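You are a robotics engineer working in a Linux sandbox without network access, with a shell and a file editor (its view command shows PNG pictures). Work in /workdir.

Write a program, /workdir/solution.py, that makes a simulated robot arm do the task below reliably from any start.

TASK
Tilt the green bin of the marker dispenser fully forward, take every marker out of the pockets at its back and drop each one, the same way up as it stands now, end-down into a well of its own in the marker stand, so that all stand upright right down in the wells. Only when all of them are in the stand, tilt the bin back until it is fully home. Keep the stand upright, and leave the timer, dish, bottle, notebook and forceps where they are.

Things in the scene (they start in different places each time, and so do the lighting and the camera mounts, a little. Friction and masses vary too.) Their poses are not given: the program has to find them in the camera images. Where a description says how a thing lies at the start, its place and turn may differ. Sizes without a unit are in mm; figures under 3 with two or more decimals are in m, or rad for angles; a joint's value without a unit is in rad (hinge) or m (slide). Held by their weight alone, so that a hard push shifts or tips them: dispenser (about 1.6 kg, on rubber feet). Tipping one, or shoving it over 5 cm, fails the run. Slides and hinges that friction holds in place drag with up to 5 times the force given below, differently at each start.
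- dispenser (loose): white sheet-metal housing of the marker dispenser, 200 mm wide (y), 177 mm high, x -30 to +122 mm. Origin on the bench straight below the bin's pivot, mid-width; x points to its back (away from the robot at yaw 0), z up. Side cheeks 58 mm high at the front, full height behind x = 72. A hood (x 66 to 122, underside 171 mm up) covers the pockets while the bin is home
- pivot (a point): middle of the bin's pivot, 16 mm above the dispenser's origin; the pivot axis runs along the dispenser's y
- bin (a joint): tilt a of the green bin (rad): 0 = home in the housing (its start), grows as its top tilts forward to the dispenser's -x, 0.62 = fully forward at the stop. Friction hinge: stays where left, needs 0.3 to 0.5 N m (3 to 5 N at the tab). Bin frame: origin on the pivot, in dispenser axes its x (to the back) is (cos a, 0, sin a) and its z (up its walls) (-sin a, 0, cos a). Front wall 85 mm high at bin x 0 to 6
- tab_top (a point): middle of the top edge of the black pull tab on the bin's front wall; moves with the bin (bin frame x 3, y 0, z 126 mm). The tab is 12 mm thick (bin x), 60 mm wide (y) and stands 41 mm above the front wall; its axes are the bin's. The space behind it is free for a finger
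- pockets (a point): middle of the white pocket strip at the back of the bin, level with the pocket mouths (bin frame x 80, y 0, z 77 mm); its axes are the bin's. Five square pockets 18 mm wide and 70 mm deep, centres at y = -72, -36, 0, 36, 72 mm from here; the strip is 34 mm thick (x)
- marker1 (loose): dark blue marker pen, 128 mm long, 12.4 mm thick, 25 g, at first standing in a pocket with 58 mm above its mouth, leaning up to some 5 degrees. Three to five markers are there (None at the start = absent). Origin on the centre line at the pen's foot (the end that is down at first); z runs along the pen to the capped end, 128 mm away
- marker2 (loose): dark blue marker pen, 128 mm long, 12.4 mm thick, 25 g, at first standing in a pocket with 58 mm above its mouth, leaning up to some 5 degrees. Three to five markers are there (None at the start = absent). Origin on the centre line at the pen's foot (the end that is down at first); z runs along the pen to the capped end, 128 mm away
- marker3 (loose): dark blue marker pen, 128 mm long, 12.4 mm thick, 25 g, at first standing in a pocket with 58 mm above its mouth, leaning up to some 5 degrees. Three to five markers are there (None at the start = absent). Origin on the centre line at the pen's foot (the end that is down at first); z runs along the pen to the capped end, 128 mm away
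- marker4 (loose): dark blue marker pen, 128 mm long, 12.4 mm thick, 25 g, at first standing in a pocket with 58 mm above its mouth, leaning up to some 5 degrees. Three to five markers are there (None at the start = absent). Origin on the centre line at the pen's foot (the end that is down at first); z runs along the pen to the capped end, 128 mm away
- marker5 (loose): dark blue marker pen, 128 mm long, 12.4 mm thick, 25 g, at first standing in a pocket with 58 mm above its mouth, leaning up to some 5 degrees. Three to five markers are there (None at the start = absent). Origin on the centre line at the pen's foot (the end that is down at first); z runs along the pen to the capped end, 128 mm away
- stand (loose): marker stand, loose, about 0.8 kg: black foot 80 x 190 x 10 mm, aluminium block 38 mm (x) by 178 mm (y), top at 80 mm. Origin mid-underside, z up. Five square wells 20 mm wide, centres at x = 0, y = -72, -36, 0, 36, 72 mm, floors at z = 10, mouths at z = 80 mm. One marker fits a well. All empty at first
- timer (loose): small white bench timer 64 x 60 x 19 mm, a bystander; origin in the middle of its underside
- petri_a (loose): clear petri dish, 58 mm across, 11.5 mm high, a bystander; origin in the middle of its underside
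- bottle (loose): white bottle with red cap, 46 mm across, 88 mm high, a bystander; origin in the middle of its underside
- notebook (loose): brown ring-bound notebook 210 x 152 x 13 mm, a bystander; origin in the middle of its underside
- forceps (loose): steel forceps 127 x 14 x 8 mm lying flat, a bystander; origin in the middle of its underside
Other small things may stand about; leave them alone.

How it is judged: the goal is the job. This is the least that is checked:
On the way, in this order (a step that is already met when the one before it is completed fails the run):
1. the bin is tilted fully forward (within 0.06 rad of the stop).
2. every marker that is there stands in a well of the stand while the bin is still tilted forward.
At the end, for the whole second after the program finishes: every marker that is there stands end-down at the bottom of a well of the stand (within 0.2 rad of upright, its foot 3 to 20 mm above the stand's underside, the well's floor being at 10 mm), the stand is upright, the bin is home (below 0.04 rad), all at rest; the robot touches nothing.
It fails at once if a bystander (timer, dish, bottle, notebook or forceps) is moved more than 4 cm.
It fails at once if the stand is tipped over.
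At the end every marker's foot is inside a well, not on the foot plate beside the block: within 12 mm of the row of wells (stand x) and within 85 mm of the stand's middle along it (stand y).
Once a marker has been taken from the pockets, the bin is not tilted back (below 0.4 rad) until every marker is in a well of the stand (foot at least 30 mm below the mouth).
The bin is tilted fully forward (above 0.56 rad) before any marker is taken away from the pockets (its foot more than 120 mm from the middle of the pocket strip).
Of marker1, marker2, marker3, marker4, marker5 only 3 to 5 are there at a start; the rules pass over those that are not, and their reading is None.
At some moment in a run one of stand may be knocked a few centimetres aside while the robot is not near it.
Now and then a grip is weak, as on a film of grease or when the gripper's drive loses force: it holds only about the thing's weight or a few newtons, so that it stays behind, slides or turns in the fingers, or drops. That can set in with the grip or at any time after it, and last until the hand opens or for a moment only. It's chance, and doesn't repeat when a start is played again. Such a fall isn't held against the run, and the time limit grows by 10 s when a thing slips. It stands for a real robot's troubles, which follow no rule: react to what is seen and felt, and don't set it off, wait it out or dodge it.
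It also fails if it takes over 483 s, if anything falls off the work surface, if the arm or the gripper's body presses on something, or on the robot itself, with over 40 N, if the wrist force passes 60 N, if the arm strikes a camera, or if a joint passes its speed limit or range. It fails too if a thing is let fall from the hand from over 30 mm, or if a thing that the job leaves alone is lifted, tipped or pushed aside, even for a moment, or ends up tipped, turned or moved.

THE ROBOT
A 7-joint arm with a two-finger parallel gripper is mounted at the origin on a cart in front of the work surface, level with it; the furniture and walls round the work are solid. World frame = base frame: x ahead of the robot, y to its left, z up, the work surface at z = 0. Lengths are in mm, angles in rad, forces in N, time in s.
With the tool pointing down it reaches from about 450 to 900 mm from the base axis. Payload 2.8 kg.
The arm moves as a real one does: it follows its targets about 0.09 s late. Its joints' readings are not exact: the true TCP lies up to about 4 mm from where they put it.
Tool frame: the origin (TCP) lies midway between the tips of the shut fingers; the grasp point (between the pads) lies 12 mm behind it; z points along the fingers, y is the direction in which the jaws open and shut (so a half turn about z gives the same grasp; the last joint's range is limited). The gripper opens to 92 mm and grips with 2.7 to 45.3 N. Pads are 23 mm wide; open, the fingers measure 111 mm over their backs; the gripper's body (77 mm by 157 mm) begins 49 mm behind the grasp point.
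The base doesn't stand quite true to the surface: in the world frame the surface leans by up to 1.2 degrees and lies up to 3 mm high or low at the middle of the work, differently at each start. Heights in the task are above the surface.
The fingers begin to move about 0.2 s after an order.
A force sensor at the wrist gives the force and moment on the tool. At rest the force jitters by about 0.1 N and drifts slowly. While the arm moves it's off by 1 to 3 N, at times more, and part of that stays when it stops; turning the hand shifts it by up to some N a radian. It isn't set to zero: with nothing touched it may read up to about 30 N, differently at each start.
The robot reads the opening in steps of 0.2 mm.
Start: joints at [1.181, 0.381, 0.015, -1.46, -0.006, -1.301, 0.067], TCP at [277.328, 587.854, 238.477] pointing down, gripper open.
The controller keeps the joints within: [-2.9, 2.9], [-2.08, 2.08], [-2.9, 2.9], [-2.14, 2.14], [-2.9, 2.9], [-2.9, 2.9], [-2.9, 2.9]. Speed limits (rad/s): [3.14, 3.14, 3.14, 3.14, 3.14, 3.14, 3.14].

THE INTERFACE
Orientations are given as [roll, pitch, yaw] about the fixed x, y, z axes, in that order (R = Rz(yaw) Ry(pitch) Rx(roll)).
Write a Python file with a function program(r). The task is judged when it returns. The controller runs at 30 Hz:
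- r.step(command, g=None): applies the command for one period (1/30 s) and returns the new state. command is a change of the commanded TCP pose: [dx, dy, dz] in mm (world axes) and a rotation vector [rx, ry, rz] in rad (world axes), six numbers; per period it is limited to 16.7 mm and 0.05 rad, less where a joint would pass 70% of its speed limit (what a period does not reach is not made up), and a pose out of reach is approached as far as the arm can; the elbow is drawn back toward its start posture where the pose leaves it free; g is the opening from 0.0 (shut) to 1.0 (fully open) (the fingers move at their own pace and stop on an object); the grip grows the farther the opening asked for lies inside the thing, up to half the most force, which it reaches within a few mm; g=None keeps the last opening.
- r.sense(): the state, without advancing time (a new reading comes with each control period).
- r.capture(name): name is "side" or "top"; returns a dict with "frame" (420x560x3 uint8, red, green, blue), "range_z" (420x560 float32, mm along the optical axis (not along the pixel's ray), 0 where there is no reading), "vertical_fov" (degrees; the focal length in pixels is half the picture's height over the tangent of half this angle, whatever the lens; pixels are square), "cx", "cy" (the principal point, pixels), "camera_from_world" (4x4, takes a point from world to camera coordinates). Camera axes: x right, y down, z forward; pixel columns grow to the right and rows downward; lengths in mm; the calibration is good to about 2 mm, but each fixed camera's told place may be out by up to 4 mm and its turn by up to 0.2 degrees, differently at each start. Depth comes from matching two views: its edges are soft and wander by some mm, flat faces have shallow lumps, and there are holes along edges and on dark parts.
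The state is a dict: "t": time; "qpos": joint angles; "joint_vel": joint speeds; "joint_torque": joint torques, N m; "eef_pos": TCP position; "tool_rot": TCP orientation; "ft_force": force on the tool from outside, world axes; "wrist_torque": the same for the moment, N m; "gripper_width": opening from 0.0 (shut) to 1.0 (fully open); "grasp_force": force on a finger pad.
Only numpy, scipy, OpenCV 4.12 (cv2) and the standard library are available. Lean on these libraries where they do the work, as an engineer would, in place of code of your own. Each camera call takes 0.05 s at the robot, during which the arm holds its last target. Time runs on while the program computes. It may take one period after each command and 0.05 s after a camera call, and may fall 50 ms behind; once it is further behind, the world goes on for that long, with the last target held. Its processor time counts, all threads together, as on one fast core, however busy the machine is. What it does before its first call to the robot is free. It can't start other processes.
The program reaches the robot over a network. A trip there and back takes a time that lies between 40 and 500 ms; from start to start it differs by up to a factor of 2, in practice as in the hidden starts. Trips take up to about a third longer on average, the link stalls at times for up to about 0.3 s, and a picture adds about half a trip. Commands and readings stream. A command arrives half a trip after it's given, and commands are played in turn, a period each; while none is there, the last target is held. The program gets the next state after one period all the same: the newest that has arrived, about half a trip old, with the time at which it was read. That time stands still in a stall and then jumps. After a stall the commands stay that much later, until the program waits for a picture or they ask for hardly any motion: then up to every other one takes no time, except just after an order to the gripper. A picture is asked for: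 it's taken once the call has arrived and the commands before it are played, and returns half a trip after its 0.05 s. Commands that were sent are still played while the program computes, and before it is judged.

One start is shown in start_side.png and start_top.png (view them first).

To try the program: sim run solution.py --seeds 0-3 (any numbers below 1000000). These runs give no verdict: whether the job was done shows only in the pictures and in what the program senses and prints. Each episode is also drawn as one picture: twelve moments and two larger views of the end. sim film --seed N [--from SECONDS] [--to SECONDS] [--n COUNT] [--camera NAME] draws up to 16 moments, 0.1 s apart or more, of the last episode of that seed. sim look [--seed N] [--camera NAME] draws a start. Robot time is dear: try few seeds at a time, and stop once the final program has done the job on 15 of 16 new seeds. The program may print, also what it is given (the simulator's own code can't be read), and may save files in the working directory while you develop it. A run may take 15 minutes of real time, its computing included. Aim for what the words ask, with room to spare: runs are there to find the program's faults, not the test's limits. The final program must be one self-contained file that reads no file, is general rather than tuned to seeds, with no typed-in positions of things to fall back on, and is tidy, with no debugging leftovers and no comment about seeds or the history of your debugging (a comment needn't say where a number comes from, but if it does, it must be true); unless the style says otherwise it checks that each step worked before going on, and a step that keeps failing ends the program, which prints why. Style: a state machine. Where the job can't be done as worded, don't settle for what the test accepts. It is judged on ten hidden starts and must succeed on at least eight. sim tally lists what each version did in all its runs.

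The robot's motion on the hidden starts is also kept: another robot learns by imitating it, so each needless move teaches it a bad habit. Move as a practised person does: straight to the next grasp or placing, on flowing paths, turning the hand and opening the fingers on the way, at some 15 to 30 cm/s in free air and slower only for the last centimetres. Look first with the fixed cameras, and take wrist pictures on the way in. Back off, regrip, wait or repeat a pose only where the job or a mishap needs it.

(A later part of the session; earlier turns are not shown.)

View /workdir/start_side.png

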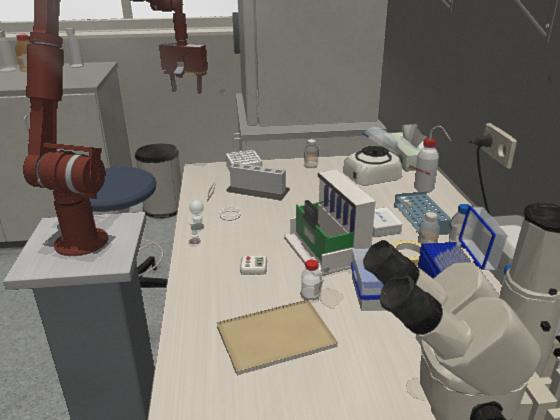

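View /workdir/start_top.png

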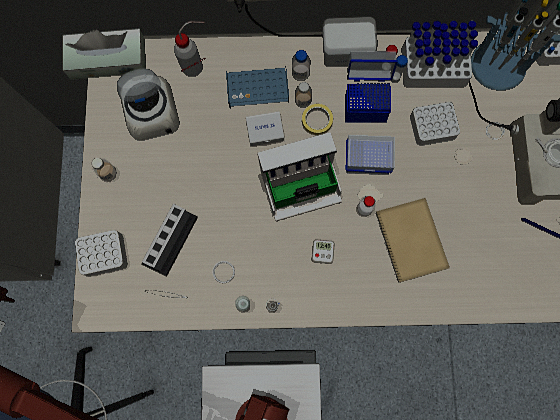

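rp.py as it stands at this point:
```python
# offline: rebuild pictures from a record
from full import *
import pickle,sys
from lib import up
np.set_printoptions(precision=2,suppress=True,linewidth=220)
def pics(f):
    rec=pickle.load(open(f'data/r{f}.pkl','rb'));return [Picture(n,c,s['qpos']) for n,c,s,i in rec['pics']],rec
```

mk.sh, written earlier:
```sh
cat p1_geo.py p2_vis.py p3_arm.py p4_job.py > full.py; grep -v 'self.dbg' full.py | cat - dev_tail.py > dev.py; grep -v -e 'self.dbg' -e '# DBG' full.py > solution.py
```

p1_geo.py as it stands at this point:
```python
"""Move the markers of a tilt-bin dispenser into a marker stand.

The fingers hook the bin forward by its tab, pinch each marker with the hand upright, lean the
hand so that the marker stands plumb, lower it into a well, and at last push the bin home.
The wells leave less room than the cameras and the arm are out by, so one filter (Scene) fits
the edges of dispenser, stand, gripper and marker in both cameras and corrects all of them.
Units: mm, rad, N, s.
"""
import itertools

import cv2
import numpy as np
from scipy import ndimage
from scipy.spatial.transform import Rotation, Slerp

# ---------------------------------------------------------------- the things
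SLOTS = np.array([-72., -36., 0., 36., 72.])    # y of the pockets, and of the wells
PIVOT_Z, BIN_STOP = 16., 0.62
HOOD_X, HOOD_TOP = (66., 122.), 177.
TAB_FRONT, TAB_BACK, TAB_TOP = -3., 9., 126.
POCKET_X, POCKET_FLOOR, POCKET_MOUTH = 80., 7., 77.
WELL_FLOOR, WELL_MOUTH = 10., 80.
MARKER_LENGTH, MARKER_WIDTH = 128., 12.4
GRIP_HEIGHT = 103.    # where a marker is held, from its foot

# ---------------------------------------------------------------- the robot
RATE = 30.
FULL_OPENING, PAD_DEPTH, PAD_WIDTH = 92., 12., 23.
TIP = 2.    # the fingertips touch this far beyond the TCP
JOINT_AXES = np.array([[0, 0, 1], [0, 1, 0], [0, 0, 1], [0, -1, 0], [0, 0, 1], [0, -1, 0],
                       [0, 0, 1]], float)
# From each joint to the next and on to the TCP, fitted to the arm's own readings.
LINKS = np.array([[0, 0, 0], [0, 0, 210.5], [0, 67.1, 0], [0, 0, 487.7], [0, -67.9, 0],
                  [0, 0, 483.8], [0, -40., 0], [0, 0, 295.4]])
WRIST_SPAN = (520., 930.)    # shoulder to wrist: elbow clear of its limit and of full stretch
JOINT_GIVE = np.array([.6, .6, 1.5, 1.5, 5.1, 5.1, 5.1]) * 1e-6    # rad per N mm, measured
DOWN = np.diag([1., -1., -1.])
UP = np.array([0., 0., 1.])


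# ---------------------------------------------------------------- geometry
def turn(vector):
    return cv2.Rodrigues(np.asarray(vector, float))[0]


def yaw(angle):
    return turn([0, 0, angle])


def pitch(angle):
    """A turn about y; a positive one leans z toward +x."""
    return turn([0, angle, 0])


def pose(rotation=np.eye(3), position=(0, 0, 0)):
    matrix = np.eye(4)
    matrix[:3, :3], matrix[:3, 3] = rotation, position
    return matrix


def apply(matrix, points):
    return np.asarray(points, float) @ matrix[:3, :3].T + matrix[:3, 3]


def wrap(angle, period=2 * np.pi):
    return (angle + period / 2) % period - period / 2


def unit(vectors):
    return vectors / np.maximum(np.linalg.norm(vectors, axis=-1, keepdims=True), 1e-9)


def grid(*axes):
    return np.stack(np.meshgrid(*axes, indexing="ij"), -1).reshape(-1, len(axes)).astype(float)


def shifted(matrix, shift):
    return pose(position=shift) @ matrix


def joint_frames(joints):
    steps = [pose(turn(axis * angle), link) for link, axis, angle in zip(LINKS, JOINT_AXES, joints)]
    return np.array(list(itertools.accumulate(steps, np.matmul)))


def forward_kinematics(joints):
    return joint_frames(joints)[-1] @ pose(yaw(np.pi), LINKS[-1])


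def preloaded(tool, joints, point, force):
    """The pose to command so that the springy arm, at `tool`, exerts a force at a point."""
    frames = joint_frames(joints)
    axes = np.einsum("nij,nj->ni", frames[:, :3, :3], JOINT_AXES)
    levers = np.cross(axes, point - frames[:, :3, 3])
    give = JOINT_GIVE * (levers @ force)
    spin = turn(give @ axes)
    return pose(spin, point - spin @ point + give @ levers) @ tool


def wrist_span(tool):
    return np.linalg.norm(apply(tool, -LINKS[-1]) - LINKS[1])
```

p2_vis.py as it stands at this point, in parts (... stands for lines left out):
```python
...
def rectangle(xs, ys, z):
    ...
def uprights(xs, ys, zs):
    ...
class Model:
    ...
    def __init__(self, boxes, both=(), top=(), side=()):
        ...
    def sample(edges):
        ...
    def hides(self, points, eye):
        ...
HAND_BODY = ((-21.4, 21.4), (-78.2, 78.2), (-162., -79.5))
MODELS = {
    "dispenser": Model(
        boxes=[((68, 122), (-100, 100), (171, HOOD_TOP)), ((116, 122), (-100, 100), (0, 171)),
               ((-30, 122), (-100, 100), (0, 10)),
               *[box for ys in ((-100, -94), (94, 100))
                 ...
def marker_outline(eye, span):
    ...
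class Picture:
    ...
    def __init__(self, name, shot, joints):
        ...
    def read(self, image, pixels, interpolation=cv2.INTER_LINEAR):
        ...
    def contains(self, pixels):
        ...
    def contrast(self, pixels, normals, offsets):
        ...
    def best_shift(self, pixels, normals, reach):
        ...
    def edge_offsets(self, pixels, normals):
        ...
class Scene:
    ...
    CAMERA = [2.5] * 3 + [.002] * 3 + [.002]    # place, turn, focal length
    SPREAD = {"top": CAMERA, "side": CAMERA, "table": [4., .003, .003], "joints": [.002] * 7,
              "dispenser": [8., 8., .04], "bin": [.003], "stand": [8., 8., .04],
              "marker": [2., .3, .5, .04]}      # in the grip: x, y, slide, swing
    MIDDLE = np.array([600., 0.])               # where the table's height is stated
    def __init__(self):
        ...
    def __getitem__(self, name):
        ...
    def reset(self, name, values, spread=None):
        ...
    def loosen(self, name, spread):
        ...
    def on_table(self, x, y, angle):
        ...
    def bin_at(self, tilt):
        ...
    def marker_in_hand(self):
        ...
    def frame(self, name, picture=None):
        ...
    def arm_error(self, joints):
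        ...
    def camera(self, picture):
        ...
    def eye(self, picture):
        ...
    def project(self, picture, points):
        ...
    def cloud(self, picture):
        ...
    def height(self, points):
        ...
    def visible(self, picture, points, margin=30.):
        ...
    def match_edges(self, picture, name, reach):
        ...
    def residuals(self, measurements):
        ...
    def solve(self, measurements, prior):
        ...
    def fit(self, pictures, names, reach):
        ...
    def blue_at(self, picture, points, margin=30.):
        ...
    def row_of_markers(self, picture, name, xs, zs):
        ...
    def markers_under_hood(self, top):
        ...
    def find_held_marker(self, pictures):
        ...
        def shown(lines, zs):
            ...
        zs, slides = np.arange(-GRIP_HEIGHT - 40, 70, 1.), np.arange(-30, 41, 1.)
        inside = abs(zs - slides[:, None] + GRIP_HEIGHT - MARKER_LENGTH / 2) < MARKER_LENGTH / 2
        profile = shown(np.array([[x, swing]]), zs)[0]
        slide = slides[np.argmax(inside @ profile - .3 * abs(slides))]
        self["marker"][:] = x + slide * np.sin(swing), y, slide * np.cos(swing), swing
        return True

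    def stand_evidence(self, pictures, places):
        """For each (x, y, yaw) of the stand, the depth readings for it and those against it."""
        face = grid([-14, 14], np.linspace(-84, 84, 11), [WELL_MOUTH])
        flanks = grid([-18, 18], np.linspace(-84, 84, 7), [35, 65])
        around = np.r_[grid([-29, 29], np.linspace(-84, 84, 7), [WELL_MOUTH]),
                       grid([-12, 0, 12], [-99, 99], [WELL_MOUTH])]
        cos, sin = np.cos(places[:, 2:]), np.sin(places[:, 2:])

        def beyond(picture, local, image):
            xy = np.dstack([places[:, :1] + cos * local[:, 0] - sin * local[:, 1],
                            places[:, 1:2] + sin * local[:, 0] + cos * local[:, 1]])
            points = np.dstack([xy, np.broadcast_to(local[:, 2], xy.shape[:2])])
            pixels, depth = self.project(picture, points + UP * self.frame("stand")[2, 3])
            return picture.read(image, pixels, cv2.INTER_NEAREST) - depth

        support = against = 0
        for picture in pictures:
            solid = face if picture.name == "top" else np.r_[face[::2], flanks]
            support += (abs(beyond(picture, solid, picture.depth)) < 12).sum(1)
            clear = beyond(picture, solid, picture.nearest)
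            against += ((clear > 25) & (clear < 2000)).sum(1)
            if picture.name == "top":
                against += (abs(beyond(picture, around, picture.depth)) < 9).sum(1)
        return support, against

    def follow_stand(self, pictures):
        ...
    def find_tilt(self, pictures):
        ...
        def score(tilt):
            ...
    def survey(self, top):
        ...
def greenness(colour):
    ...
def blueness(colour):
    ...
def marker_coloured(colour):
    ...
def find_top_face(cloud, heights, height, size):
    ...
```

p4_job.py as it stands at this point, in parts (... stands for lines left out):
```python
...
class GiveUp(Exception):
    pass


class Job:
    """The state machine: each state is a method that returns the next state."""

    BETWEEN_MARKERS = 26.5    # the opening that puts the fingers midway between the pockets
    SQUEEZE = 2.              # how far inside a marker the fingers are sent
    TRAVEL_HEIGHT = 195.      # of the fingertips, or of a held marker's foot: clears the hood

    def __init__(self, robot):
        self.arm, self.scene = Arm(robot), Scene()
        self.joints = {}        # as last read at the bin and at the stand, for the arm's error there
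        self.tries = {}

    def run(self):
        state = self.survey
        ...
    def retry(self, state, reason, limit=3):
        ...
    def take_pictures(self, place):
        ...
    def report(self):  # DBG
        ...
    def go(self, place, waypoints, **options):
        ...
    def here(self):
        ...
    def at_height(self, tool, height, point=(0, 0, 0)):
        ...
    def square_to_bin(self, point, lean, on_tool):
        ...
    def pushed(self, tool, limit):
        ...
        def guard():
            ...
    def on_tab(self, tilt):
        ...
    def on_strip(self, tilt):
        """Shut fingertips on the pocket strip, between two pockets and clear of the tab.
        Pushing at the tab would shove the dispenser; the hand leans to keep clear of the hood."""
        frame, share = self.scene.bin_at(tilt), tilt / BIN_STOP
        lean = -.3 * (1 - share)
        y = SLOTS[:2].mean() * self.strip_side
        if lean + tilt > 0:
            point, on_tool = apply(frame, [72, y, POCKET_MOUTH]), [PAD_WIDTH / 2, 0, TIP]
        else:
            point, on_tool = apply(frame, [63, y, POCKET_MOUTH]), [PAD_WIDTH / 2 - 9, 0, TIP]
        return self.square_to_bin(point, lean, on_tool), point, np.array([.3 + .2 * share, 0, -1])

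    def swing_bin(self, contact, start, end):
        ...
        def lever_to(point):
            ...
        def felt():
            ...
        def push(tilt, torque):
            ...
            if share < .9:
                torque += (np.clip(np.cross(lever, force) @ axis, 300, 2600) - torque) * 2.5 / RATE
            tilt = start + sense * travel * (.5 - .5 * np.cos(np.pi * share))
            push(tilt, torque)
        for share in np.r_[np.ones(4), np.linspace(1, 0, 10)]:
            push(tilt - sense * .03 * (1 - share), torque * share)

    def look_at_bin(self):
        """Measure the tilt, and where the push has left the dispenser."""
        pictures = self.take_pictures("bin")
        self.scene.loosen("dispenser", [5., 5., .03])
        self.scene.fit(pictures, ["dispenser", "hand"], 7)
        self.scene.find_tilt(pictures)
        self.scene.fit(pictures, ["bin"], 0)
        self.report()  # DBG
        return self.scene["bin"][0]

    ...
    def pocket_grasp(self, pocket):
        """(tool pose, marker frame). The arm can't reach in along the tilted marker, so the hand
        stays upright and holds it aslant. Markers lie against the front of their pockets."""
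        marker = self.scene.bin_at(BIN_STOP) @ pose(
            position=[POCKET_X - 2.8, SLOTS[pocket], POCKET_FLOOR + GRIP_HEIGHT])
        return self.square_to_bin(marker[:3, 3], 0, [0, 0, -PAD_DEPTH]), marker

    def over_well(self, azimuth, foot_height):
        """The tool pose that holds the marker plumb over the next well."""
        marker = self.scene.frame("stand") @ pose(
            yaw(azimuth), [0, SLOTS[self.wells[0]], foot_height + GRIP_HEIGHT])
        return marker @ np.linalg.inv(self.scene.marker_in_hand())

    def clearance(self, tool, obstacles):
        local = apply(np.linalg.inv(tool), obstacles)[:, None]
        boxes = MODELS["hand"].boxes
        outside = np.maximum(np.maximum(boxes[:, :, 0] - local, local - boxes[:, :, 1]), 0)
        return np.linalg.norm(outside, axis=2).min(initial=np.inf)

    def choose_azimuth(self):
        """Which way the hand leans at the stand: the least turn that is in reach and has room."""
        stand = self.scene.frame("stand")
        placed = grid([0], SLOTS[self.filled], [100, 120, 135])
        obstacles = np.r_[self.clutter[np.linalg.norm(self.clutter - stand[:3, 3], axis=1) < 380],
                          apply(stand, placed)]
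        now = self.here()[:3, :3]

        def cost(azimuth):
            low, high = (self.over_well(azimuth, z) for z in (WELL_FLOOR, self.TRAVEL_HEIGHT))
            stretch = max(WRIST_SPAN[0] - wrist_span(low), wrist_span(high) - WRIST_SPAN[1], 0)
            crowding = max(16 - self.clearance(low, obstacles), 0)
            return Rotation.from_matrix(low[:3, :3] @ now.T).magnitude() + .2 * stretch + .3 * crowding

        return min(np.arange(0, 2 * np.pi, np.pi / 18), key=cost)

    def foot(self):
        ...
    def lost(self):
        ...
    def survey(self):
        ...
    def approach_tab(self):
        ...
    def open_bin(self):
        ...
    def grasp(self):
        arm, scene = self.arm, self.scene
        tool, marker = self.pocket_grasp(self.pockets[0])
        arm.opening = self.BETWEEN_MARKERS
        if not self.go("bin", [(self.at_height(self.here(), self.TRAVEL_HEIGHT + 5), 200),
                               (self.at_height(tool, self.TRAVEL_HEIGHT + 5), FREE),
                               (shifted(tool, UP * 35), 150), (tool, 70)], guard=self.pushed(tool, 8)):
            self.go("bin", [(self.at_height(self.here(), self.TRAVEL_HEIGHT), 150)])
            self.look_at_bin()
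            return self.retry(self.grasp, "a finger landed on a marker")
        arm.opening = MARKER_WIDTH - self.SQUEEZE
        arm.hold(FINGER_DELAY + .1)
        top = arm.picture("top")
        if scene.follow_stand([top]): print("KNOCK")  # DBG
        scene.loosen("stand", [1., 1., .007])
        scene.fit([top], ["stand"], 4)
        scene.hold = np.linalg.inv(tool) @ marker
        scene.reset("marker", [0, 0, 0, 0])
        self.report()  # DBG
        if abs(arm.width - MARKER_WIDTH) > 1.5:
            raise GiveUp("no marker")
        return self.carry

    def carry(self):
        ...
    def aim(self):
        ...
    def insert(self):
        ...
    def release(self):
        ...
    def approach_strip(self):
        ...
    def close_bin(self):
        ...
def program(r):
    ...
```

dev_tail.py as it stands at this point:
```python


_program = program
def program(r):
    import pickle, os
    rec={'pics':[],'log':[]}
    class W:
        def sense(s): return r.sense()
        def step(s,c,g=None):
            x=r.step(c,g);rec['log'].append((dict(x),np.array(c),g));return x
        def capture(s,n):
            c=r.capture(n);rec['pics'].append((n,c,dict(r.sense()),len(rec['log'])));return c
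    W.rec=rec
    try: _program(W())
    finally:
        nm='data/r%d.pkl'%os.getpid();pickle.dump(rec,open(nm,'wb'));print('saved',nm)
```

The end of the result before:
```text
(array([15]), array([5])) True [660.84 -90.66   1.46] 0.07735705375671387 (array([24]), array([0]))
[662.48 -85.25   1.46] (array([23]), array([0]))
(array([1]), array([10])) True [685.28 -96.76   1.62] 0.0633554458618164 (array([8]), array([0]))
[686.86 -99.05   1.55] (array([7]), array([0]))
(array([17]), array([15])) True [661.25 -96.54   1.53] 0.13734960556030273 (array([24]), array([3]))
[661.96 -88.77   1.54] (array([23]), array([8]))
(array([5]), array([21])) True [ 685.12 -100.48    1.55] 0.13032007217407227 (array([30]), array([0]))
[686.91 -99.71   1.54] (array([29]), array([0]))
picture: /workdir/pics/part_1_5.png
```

```bash
cd /workdir; python3 - <<'E'
s=open('p1_geo.py').read()
a=s.index("def preloaded");b=s.index("def wrist_span")
s=s[:a]+'''def jacobian(joints, point):
    """Per joint: how a point on the hand moves, and how the hand turns."""
    frames = joint_frames(joints)
    axes = np.einsum("nij,nj->ni", frames[:, :3, :3], JOINT_AXES)
    return np.cross(axes, point - frames[:, :3, 3]), axes


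def preloaded(tool, joints, point, force):
    """The pose to command so that the springy arm, at `tool`, exerts a force at a point."""
    levers, axes = jacobian(joints, point)
    give = JOINT_GIVE * (levers @ force)
    spin = turn(give @ axes)
    return pose(spin, point - spin @ point + give @ levers) @ tool


def within_limits(tool, joints):
    """Whether the arm can go from these joints to a pose and keep clear of the joints' limits."""
    for remaining in (*range(12, 0, -1), 1, 1):
        now = forward_kinematics(joints)
        gap = np.r_[(tool - now)[:3, 3], Rotation.from_matrix(tool[:3, :3] @ now[:3, :3].T).as_rotvec()]
        joints = joints + np.linalg.pinv(np.hstack(jacobian(joints, now[:3, 3])).T) @ gap / remaining
    return np.linalg.norm(gap[:3]) < 5 and (abs(joints) < JOINT_LIMITS * [.9, .9, .9, .98, .9, .9, .9]).all()


'''+s[b:]
s=s.replace("JOINT_GIVE =","JOINT_LIMITS = np.array([2.9, 2.08, 2.9, 2.14, 2.9, 2.9, 2.9])\nJOINT_GIVE =",1)
open('p1_geo.py','w').write(s)

s=open('p2_vis.py').read()
s=s.replace('''    def stand_evidence''','''    def find_fallen_marker(self, top, before):
        """The foot and the cap of a marker that has come to lie on the bench, or None."""
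        old = ndimage.binary_dilation(marker_coloured(before.colour), iterations=2)
        labels = ndimage.label(marker_coloured(top.colour) & ~old, np.ones((3, 3)))[0]
        cloud, eye = self.cloud(before), self.eye(top)
        heights = self.height(self.cloud(top))
        for label in np.flatnonzero(np.bincount(labels.ravel())[1:] > 60) + 1:
            patch = (labels == label) & (before.depth > 0)
            known = patch & (top.depth > 0)
            if not known.any() or np.median(heights[known]) > 35:
                continue
            ground = np.median(self.height(cloud[patch])) - np.median(heights[abs(heights) < 15])
            level = MARKER_WIDTH / 2 + (ground if 7 < ground < 25 else 0)
            rays = cloud[patch] - eye
            points = eye + rays * ((self.height(eye) - level)
                                   / (self.height(eye) - self.height(cloud[patch])))[:, None]
            middle = points.mean(0)
            along = np.linalg.svd(points - middle, full_matrices=False)[2][0]
            ends = np.percentile((points - middle) @ along, [.5, 99.5])
            width = np.linalg.norm(np.cross(points - middle, along), axis=1).max() * 2
            if abs(np.ptp(ends) - MARKER_LENGTH) < 16 and width < 24:
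                middle += along * ends.mean()
                if self.cap_lead(top, middle, along) < 0:
                    along = -along
                return middle - along * MARKER_LENGTH / 2, middle + along * MARKER_LENGTH / 2
        return None

    def cap_lead(self, top, middle, along):
        return 1

    def stand_evidence''')
open('p2_vis.py','w').write(s)

s=open('p4_job.py').read()
a=s.index("    def choose_azimuth");b=s.index("def program")
s=s[:a]+'''    def best_pose(self, options, obstacles, room):
        """Of (tool pose, extra cost) options, the index of the one that is in reach, has room and
        needs the least turn of the hand; None if there is none."""
        now = self.here()[:3, :3]
        obstacles = obstacles[np.linalg.norm(obstacles - options[0][0][:3, 3], axis=1) < 380]
        costs = {}
        for index, (tool, extra) in enumerate(options):
            raised = shifted(tool, UP * (self.TRAVEL_HEIGHT - WELL_FLOOR))
            if wrist_span(tool) > WRIST_SPAN[0] and wrist_span(raised) < WRIST_SPAN[1]:
                clearance = self.clearance(tool, obstacles)
                if clearance > 2:
                    costs[index] = (Rotation.from_matrix(tool[:3, :3] @ now.T).magnitude() + extra
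                                    + .3 * max(room - clearance, 0))
        return next((index for index in sorted(costs, key=costs.get)
                     if within_limits(options[index][0], self.arm.state["qpos"])), None)

    def choose_azimuth(self):
        """Decide which way the hand is to lean over the next well."""
        placed = apply(self.scene.frame("stand"), grid([0], SLOTS[self.filled], [100, 120, 135]))
        azimuths = np.arange(0, 2 * np.pi, np.pi / 18)
        best = self.best_pose([(self.over_well(azimuth, WELL_FLOOR), 0) for azimuth in azimuths],
                              np.r_[self.clutter, placed], 16)
        if best is None:
            raise GiveUp("the hand has no room to put the marker in its well")
        self.azimuth = azimuths[best]

    def obstacles(self, top, lowest):
        """Points of whatever stands higher than `lowest`, filled in below the visible surfaces."""
        points = self.scene.cloud(top)[::2, ::2].reshape(-1, 3)
        heights = self.scene.height(points)
        points = points[(heights > lowest) & (heights < self.TRAVEL_HEIGHT - 5)]
        points = np.concatenate([points - UP * drop for drop in range(0, 180, 25)])
        return points[self.scene.height(points) > lowest]

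    def foot(self):
        return self.scene.marker_in_hand() @ pose(position=-UP * GRIP_HEIGHT)

    def lost(self):
        return self.arm.width < MARKER_WIDTH - 2.5

    def close_on_marker(self, tool, marker):
        """Shut the fingers, and meanwhile see that the stand is where it was; True if they hold."""
        arm, scene = self.arm, self.scene
        arm.opening = MARKER_WIDTH - self.SQUEEZE
        arm.hold(FINGER_DELAY + .15)
        top = arm.picture("top")
        if scene.follow_stand([top]): print("KNOCK")  # DBG
        scene.loosen("stand", [1., 1., .007])
        scene.fit([top], ["stand"], 4)
        for _ in range(RATE // 2):
            if arm.width < MARKER_WIDTH + 1:
                break
            arm.step(arm.target)
        scene.hold = np.linalg.inv(tool) @ marker
        scene.reset("marker", [0, 0, 0, 0])
        self.report()  # DBG
        return not self.lost() and arm.width < MARKER_WIDTH + 2

    def rise(self):
        """The waypoint that takes the fingertips straight up, clear of everything."""
        tool = self.here()
        return self.at_height(tool, max(self.TRAVEL_HEIGHT + 5, self.scene.height(tool[:3, 3]))), 200

    def note_markers(self, top):
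        """Bring the lists of full pockets and wells up to date with what can be seen."""
        pockets = self.scene.row_of_markers(top, "bin", [POCKET_X - 5], np.arange(88, 131, 4))
        wells = self.scene.row_of_markers(top, "stand", [-5, 0, 5], np.arange(90, 135, 4))
        print('   seen',pockets,wells)  # DBG
        self.pockets = [i for i in self.pocket_order if pockets[i] or pockets[i] is None and i in self.pockets]
        self.filled = [i for i in self.well_order if wells[i] or wells[i] is None and i in self.filled]

    def missing(self):
        return self.count - len(self.pockets) - len(self.filled)

    def next_job(self):
        if self.pockets:
            return self.grasp
        if self.missing() > 0:
            raise GiveUp("a marker has fallen where it can't be seen or picked up")
        return self.approach_strip

    # -- the states
    def survey(self):
        scene = self.scene
        pictures = [self.arm.picture("side"), self.arm.picture("top")]
        self.first_view, self.parking = pictures[1], self.arm.target
        if not scene.survey(self.first_view) or len(scene.fit(pictures, ["dispenser", "stand"], 5)) < 2:
            return self.retry(self.survey, "the dispenser or the stand wasn't found")
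        dispenser, stand = scene.frame("dispenser"), scene.frame("stand")
        # Nearest marker first; the wells are filled so that the hand leans over empty ones.
        slots = list(range(len(SLOTS)))
        self.pocket_order = slots[::-1] if dispenser[:3, 1] @ (stand - dispenser)[:3, 3] > 0 else slots
        full = scene.markers_under_hood(self.first_view)
        self.pockets = [i for i in self.pocket_order if full[i]]
        self.count = len(self.pockets)
        spread = np.rint(np.linspace(0, slots[-1], self.count))
        self.well_order = sorted(slots[::-1] if dispenser[:3, 0] @ stand[:3, 1] < 0 else slots,
                                 key=lambda well: well not in spread)
        points = self.obstacles(self.first_view, 70)
        self.clutter = points[(abs(apply(np.linalg.inv(stand), points)[:, :2]) > [50, 105]).any(1)]
        print(self.pockets, self.well_order)  # DBG
        return self.approach_tab

    def approach_tab(self):
        self.arm.opening = self.BETWEEN_MARKERS
        tool = self.on_tab(self.scene["bin"][0])[0]
        self.go("bin", [(self.at_height(tool, self.TRAVEL_HEIGHT), FREE)])
        pictures = self.take_pictures("bin")
        self.arm.target = self.arm.read_pose()
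        if "hand" not in self.scene.fit(pictures, ["dispenser", "hand"], 5):
            return self.retry(self.approach_tab, "the hand wasn't found in the pictures")
        self.report()  # DBG
        return self.open_bin

    def open_bin(self):
        self.swing_bin(self.on_tab, self.scene["bin"][0], BIN_STOP)
        above = self.at_height(self.pocket_grasp(self.pockets[0])[0], self.TRAVEL_HEIGHT + 5)
        self.go("bin", [self.rise(), (above, FREE)])
        if self.look_at_bin(self.take_pictures("bin")) < BIN_STOP - .045:
            return self.retry(self.approach_tab, "the bin stopped short of fully forward")
        return self.grasp

    def grasp(self):
        tool, marker = self.pocket_grasp(self.pockets[0])
        aside = tool[:3, 1] * (0, 2, -2, 0)[self.tries.get("a finger landed on a marker", 0)]
        self.arm.opening = self.BETWEEN_MARKERS
        way = [(shifted(tool, UP * 35 + aside), 150), (shifted(tool, aside), 70), (tool, 70)]
        if np.linalg.norm((self.here() - tool)[:2, 3]) > 12:
            way = [self.rise(), (self.at_height(tool, self.TRAVEL_HEIGHT + 5), FREE), *way]
        if not self.go("bin", way, guard=self.pushed(tool, 8)):
            self.go("bin", [self.rise()])
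            self.look_at_bin(self.take_pictures("bin"))
            return self.retry(self.grasp, "a finger landed on a marker")
        if not self.close_on_marker(tool, marker):
            self.arm.opening = self.BETWEEN_MARKERS
            self.arm.hold(FINGER_DELAY)
            return self.retry(self.search, "the fingers found no marker in the pocket")
        if self.arm.state["grasp_force"] < 8:
            self.arm.opening = self.BETWEEN_MARKERS
            self.arm.hold(FINGER_DELAY + .3)
            return self.retry(self.grasp, "the grip was weak", 6)
        return self.draw_out

    def draw_out(self):
        held = self.here()
        pocket = self.pockets.pop(0)
        if self.carry([(shifted(held, self.scene.bin_at(BIN_STOP)[:3, 2] * 88), 150)]):
            return self.aim
        if np.linalg.norm((self.arm.read_pose() - held)[:3, 3]) < 90:
            self.pockets.insert(0, pocket)
            return self.retry(self.grasp, "the marker stayed behind", 6)
        return self.retry(self.search, "the marker slipped out", 6)

    def carry(self, way_out):
        """Take the held marker to just above its well; False if it slips out on the way."""
        self.choose_azimuth()
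        clear = self.at_height(way_out[-1][0], self.TRAVEL_HEIGHT, self.foot()[:3, 3])
        return self.go("stand", [*way_out, (clear, FREE),
                                 (self.over_well(self.azimuth, self.TRAVEL_HEIGHT), FREE),
                                 (self.over_well(self.azimuth, self.AIM_HEIGHT), 200)],
                       tip=self.foot(), guard=self.lost)

    def aim(self):
        """Measure well, hand and marker together, from just above the well."""
        scene = self.scene
        pictures = self.take_pictures("stand")
        if self.lost():
            return self.retry(self.search, "the marker slipped out", 6)
        moved = scene.follow_stand(pictures)
        scene.fit(pictures, ["stand"] if moved else ["dispenser", "stand", "hand"], 4)
        swing = scene["marker"][3]
        if not scene.find_held_marker(pictures):
            return self.retry(self.aim, "the marker in the hand couldn't be made out")
        self.report()  # DBG
        self.note_markers(pictures[1]) if 0 else None  # DBG
        if moved or abs(scene["marker"][3] - swing) > .15:
            self.choose_azimuth()
            self.go("stand", [(self.over_well(self.azimuth, self.AIM_HEIGHT), 150)], tip=self.foot())
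            return self.retry(self.aim, "the stand or the marker has shifted", 8)
        return self.insert

    def insert(self):
        """Lower the marker, slowly through the mouth, so that a miss is felt in time."""
        aside = self.AIM_OFFSETS[self.misses]
        heights = ((self.AIM_HEIGHT - 15, 100), (WELL_MOUTH + 6, 180), (WELL_MOUTH - 7, CREEP),
                   (WELL_FLOOR + 4, NEAR))
        blocked = self.pushed(self.here(), 5)
        i=len(self.arm.robot.rec['log']);f=self.arm.state['ft_force']  # DBG
        done = self.go("stand", [(shifted(self.over_well(self.azimuth, z), aside), speed)
                                 for z, speed in heights],
                       tip=self.foot(), guard=lambda: blocked() or self.lost())
        print('   force',abs(np.array([l[0]['ft_force'] for l in self.arm.robot.rec['log'][i:]])-f).max(0).round(1))  # DBG
        depth = WELL_MOUTH - self.scene.height((self.arm.read_pose() @ self.foot())[:3, 3])
        if done or depth > 45:
            return self.release
        if self.lost():
            return self.retry(self.search, "the marker slipped out", 6)
        self.go("stand", [(self.at_height(self.here(), self.AIM_HEIGHT, self.foot()[:3, 3]), 150)])
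        self.misses += 1
        if self.misses == len(self.AIM_OFFSETS):
            raise GiveUp("the marker won't go into its well")
        return self.retry(self.aim, "the marker missed the well", 12)

    def release(self):
        self.arm.opening = self.BETWEEN_MARKERS
        self.arm.hold(FINGER_DELAY + .15)
        self.filled.append(self.next_well())
        self.misses = 0
        return self.next_job()

    def search(self):
        """Take stock after a mishap: from where the hand is, then with the arm out of the view."""
        scene = self.scene
        self.arm.opening = self.BETWEEN_MARKERS
        for way in ([self.rise()], [(self.parking, FREE)]):
            self.go("elsewhere", way)
            self.arm.hold(.5)
            top = self.arm.picture("top")
            scene.follow_stand([top])
            scene.fit([top], ["stand"], 4)
            self.note_markers(top)
            self.fallen = scene.find_fallen_marker(top, self.first_view)
            print('   fallen',self.fallen)  # DBG
            if self.fallen:
                self.view = top
                return self.pick_up
            if self.missing() <= 0:
                break
        return self.next_job()

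    def pick_up(self):
        """Take a lying marker near its cap, the hand leaning that way so that it can stand it up."""
        scene = self.scene
        foot, cap = self.fallen
        along = unit(cap - foot)
        across = unit(np.cross(UP, along))
        marker = pose(np.c_[np.cross(across, along), across, along], foot + along * GRIP_HEIGHT)
        options = []
        for lean, flip in itertools.product(np.arange(.3, .81, .1), (0, np.pi)):
            rotation = np.c_[along, across, np.cross(along, across)] @ pitch(lean) @ yaw(flip) @ DOWN
            lowest = np.sin(lean) * PAD_WIDTH / 2 + np.cos(lean) * TIP
            tcp = marker[:3, 3] + UP * (lowest + .5 - MARKER_WIDTH / 2) - along * np.sin(lean) * 8
            options.append((pose(rotation, tcp), 4 * abs(lean - .6)))
        points = self.obstacles(self.view, scene.height(foot) + 12)
        best = self.best_pose(options, points, 12)
        if best is None:
            raise GiveUp("a marker has fallen where the hand can't take it")
        tool = options[best][0]
        self.go("bench", [self.rise(), (self.at_height(tool, self.TRAVEL_HEIGHT + 5), FREE),
                          (shifted(tool, UP * 60), 200)])
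        scene.fit(self.take_pictures("bench"), ["hand"], 4)
        self.go("bench", [(shifted(tool, UP * 12), NEAR), (tool, CREEP)], guard=self.pushed(tool, 5))
        if not self.close_on_marker(tool, marker):
            self.arm.opening = self.BETWEEN_MARKERS
            self.arm.hold(FINGER_DELAY + .15)
            return self.retry(self.search, "the fingers missed the fallen marker")
        if not self.carry([(shifted(self.here(), UP * 40), NEAR)]):
            return self.retry(self.search, "the marker slipped out", 6)
        return self.aim

    def approach_strip(self):
        above = self.at_height(self.on_strip(self.scene["bin"][0])[0], self.TRAVEL_HEIGHT)
        self.go("bin", [self.rise(), (above, FREE)])
        pictures = self.take_pictures("bin")
        self.look_at_bin(pictures)
        self.scene.follow_stand(pictures)
        self.scene.fit(pictures, ["stand"], 4)
        self.note_markers(pictures[1])
        if self.pockets or self.missing() > 0:
            return self.retry(self.search, "not every marker is in the stand")
        return self.close_bin

    def close_bin(self):
        self.arm.opening = 0
        self.swing_bin(self.on_strip, self.scene["bin"][0], 0)
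        self.go("bin", [(self.on_strip(0)[0] @ pose(position=[0, 0, -115]), 150)])
        if self.look_at_bin(self.take_pictures("bin")) > .028:
            return self.retry(self.close_bin, "the bin stopped short of home")
        return None


'''+s[b:]
s=s.replace('''    def look_at_bin(self):''','''    def look_at_bin(self, pictures):''').replace('''dispenser."""
        pictures = self.take_pictures("bin")
''','''dispenser."""
''')
s=s.replace("y = SLOTS[:2].mean() * self.strip_side","y = SLOTS[:2].mean()")
s=s.replace('''    def over_well(''','''    def next_well(self):
        return next(well for well in self.well_order if well not in self.filled)

    def over_well(''').replace("SLOTS[self.wells[0]]","SLOTS[self.next_well()]")
s=s.replace("        self.tries = {}\n","        self.tries, self.misses = {}, 0\n        self.pockets, self.filled = [], []    # the pockets and the wells that hold a marker\n")
s=s.replace("\n    def __init__(self, robot):","""    AIM_HEIGHT = 160.         # of the foot, for the last look: clears the markers in the stand
    AIM_OFFSETS = [(0, 0, 0), (0, 0, 0), (0, 3, 0), (0, -3, 0), (3, 0, 0), (-3, 0, 0)]  # by misses

    def __init__(self, robot):""",1)
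s=s.replace('        if scene.follow_stand([top]): print("KNOCK")  # DBG\n','        scene.follow_stand([top])\n')
s=s.replace("        self.note_markers(pictures[1]) if 0 else None  # DBG\n","        print('   seen',scene.row_of_markers(pictures[1], 'bin', [POCKET_X - 5], np.arange(88, 131, 4)),scene.row_of_markers(pictures[1], 'stand', [-5, 0, 5], np.arange(90, 135, 4)))  # DBG\n")
open('p4_job.py','w').write(s)
s=open('p1_geo.py').read().replace("RATE = 30.","RATE = 30").replace("(520., 930.)","(505., 930.)");open('p1_geo.py','w').write(s)
E
cat > dev_tail.py <<'E'


_program = program
INJECT = None
def program(r):
    import pickle, os, sys
    rec={'pics':[],'log':[]}
    st={'n':0,'left':0,'done':0}
    class W:
        def sense(s): return r.sense()
        def step(s,c,g=None):
            if INJECT:
                f=sys._getframe(1);names=[]
                while f: names.append(f.f_code.co_name);job=f.f_locals.get('self') if type(f.f_locals.get('self')).__name__=='Job' else locals().get('job');f=f.f_back
                g=INJECT(names,job,st,g)
            x=r.step(c,g);rec['log'].append((dict(x),np.array(c),g));return x
        def capture(s,n):
            c=r.capture(n);rec['pics'].append((n,c,dict(r.sense()),len(rec['log'])));return c
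    W.rec=rec
    try: _program(W())
    finally:
        nm='data/r%d.pkl'%os.getpid();pickle.dump(rec,open(nm,'wb'));print('saved',nm)
E
cat > inj1.py <<'E'
def INJECT(names,job,st,g):
    if st['left']>0:
        st['left']-=1;return 16/92
    if 'carry' in names and not st['done']:
        p=job.arm.target[:3,3];D=np.linalg.inv(job.scene.frame('dispenser'))
        if abs(apply(D,p)[1])>118: st['done']=1;st['left']=8;print('INJECT')
    return g
E
sh mk.sh; cat dev.py inj1.py > devi.py; sim run devi.py --seeds 7 | cut -c1-200
```

```text
seed 7: ran (25.47 s, 0.82 s of it while the program computed)
  peaks (forces smoothed over 0.04 s; joint_speed as a share of its limit): {'wrist_N': 47.56, 'joint_speed': 0.2}
  printed:
    0.0 survey
    [0, 2, 4] [0, 2, 4, 1, 3]
    1.0 approach_tab
       drift [0. 0. 0.] err [0.1 1.  0.4] D [515.41 215.49  -0.01] S [ 505.01 -109.75   -0.33] bin [0.] M [0. 0. 0. 0.] w26.5 f0.0
    4.7 open_bin
         6.7 a 0.00 ff 1300 r 0.7 felt 0.003 68 [ -2.1  -1.2 -22.9]
         7.7 a 0.03 ff 1660 r 0.3 felt 0.027 1205 [-11.4  -4.3 -41.7]
         8.7 a 0.43 ff 1305 r 0.2 felt 0.153 1315 [ -8.3  -3.1 -26. ]
         9.7 a 0.65 ff 1284 r -0.1 felt 0.580 1060 [  6.7  -1.6 -27. ]
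       drift [-0.   0.1  0. ] err [0.6 1.1 0.7] D [515.97 216.03  -0.01] S [ 505.37 -108.95   -0.33] bin [0.613] M [0. 0. 0. 0.] w26.5 f0.0
    12.8 grasp
       drift [-0.1  0.4 -0.2] err [0.6 1.1 0.7] D [515.94 216.05  -0.01] S [459.41 -94.5   -0.33] bin [0.614] M [0. 0. 0. 0.] w11.8 f22.6
    15.0 draw_out
    INJECT
    17.6 aim
    At 19.1 s the marker in the hand couldn't be made out.
    19.1 aim
    At 20.7 s the marker in the hand couldn't be made out.
    20.7 aim
    At 22.3 s the marker in the hand couldn't be made out.
    22.3 aim
    At 23.8 s the marker in the hand couldn't be made out.
    Stopped: again and again the marker in the hand couldn't be made out.
    saved data/r2033.pkl
seed 7 drawn, picture: /workdir/pics/film_24_7.png
1 run
```

```bash
cd /workdir; python3 - <<'E'
s=open('p4_job.py').read()
s=s.replace("    SQUEEZE = 2.              # how far inside a marker the fingers are sent\n","").replace("MARKER_WIDTH - self.SQUEEZE","MARKER_WIDTH / 2")
open('p4_job.py','w').write(s)
E
sh mk.sh; cat dev.py inj1.py > devi.py; sim run devi.py --seeds 7-8 | grep -v ' ff '| cut -c1-200
```

```text
seed 7: ran (20.42 s, 0.42 s of it while the program computed)
  peaks (forces smoothed over 0.04 s; joint_speed as a share of its limit): {'wrist_N': 47.58, 'joint_speed': 0.2}
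  printed:
    0.0 survey
    [0, 2, 4] [0, 2, 4, 1, 3]
    1.0 approach_tab
       drift [0. 0. 0.] err [0.1 1.  0.4] D [515.41 215.49  -0.01] S [ 505.01 -109.75   -0.33] bin [0.] M [0. 0. 0. 0.] w26.5 f0.0
    4.7 open_bin
       drift [-0.   0.1  0.1] err [0.6 1.  0.8] D [515.98 216.01  -0.02] S [ 505.34 -108.92   -0.33] bin [0.608] M [0. 0. 0. 0.] w26.5 f0.0
    12.8 grasp
       drift [-0.1  0.3 -0.2] err [0.6 1.1 0.7] D [515.96 216.    -0.02] S [458.11 -94.03  -0.33] bin [0.608] M [0. 0. 0. 0.] w11.8 f22.6
    15.0 draw_out
    INJECT
    At 17.3 s the marker slipped out.
    17.3 search
       seen [False, False, True, False, True] [False, False, None, None, None]
       fallen (array([409.07090277, 120.12915719,   5.26747735]), array([318.79254925,  29.42559148,   2.68251049]))
    18.9 pick_up
    Stopped: a marker has fallen where the hand can't take it.
    saved data/r2076.pkl
seed 8: ran (22.57 s, 0.38 s of it while the program computed)
  peaks (forces smoothed over 0.04 s; joint_speed as a share of its limit): {'wrist_N': 41.1, 'joint_speed': 0.24}
  printed:
    0.0 survey
    [2, 1, 0] [4, 2, 0, 3, 1]
    0.8 approach_tab
       drift [0. 0. 0.] err [ 0.6 -0.6  0.6] D [492.97 -76.46  -0.32] S [580.79 210.22  -0.19] bin [0.] M [0. 0. 0. 0.] w26.5 f0.0
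    5.0 open_bin
       drift [ 0.3 -0.8 -0. ] err [ 0.9 -0.5  0.9] D [492.8  -76.06  -0.32] S [580.82 210.45  -0.19] bin [0.601] M [0. 0. 0. 0.] w26.5 f0.0
    12.3 grasp
       drift [ 0.1  0.2 -0.1] err [ 1.  -0.5  0.8] D [492.8  -76.06  -0.32] S [580.84 210.47  -0.19] bin [0.601] M [0. 0. 0. 0.] w11.8 f22.6
    14.3 draw_out
    INJECT
    At 16.6 s the marker slipped out.
    16.6 search
       seen [True, True, False, False, False] [False, False, None, None, False]
       fallen None
       seen [True, True, False, False, False] [False, False, False, False, False]
       fallen (array([453.66750817, 283.51724831,   3.02370873]), array([434.67932208, 156.93360126,   3.19426346]))
    21.1 pick_up
    Stopped: a marker has fallen where the hand can't take it.
    saved data/r2078.pkl
seed 7 drawn, picture: /workdir/pics/film_26_7.png
seed 8 drawn, picture: /workdir/pics/film_26_8.png
2 run
```

```bash
cd /workdir; cat > t8.py <<'E'
from rp import *
ims=[];big=[]
for f in map(int,sys.argv[1:]):
  P,rec=pics(f);sc=Scene();sc.survey(P[1]);sc.fit(P[:2],['dispenser','stand'],5)
  p=[p for p in P if p.name=='top' and sc.find_fallen_marker(p,P[1])][0];a,b=sc.find_fallen_marker(p,P[1]);u,v=np.int32(sc.project(p,(a+b)/2)[0])
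  ims.append(up(np.uint8(p.colour[v-30:v+30,u-30:u+30,::-1]),14));big.append(cv2.resize(np.uint8(p.colour[...,::-1]),(840,630)))
  al=unit(b-a);ac=np.cross(UP,al);s=np.arange(-72,73,3.);t=np.arange(-12,12.1,1)
  C=p.read(p.colour,sc.project(p,(a+b)/2+s[:,None,None]*al+t[:,None]*ac)[0])
  print(np.int32(C[:,10:15].mean(1)).T);bg=C[:,[0,-1],0].mean();print(np.round((1-(C[...,0]-C[20:30,12,0].mean())/(bg-C[20:30,12,0].mean())).sum(1),1))
cv2.imwrite('pics/a.png',np.vstack([cv2.convertScaleAbs(np.hstack(ims),alpha=1.5),np.hstack(big)]))
E
python3 t8.py 2076 2078
```

View /workdir/pics/a.png

```text
[[167 171 178 116  10   7   9  11   6  11  10  11   9  10   8   9  14  11  12   9  11   6   9   8  16  11  11  10  13   5   9  10   8  10   6  10   8  11  18  34  41  45  46  46  33  22  32  74  73]
 [159 162 168 124  37  21  18  10   9  11  10  12   9  12   9   8  15  13  13  12   9   7  10   8  18  12  11  11  12   5  12  12   8  13   7  10   6  12  17  39  46  50  53  53  37  25  31  72  71]
 [144 146 148 141 115  84  74  53  54  56  55  55  53  54  53  53  55  55  56  56  54  54  55  53  60  56  57  55  56  46  50  56  55  56  45  46  39  45  43  55  57  62  62  58  53  30  31  64  61]]
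[-1.6 -1.8 -2.3  1.3 10.5 11.7 10.4 11.5 11.2 11.1 12.5 11.3 10.9 11.1 11.7 11.8 11.1 11.1 11.6 11.7 11.1 11.3 11.7 11.6 10.8 10.8 11.2 11.6 11.4 10.6 10.2 11.6 11.4 10.9 11.1 11.7 14.3 13.4 11.8 10.6  9.   7.8  8.4
 12.3 12.9 13.8 14.  15.1 16.1]
[[163 166 151  22   4   9  13  18  14  11   7   8   9   9  10   7   6   7  14   8   9  13  10   7   9   8   6   6   9  10  12   7   9   8  11   9   8   7   9   9   9   9   8   7   6  14 109 169 163]
 [171 174 162  24   4   8  13  16  12  11   7   9   9   9   9   8   8   8  13   6   8  12  10   8   9   6   6   8  10   9  11   8   9  10   8   8   9   6   8   7   9  11   8   6  22  33 108 177 171]
 [146 148 139  49  36  50  52  55  55  53  51  51  52  52  51  50  49  51  56  45  52  57  54  51  54  54  51  51  51  52  52  49  50  52  53  51  52  48  52  52  52  52  50  47  76  71  90 151 146]]
[ 0.3  0.3  0.6  7.3 10.8 11.8 12.3 12.2 11.6 11.6 11.8 11.7 12.4 11.8 11.8 11.5 12.4 12.7 12.5 13.1 13.1 12.9 12.1 12.7 12.1 11.6 11.8 11.8 11.2 11.8 11.5 12.2 12.  12.2 12.4 12.3 12.  12.5 12.5 11.3 11.7 11.8 11.7
 11.  10.9 11.2  3.2 -0.1  0.5]
```

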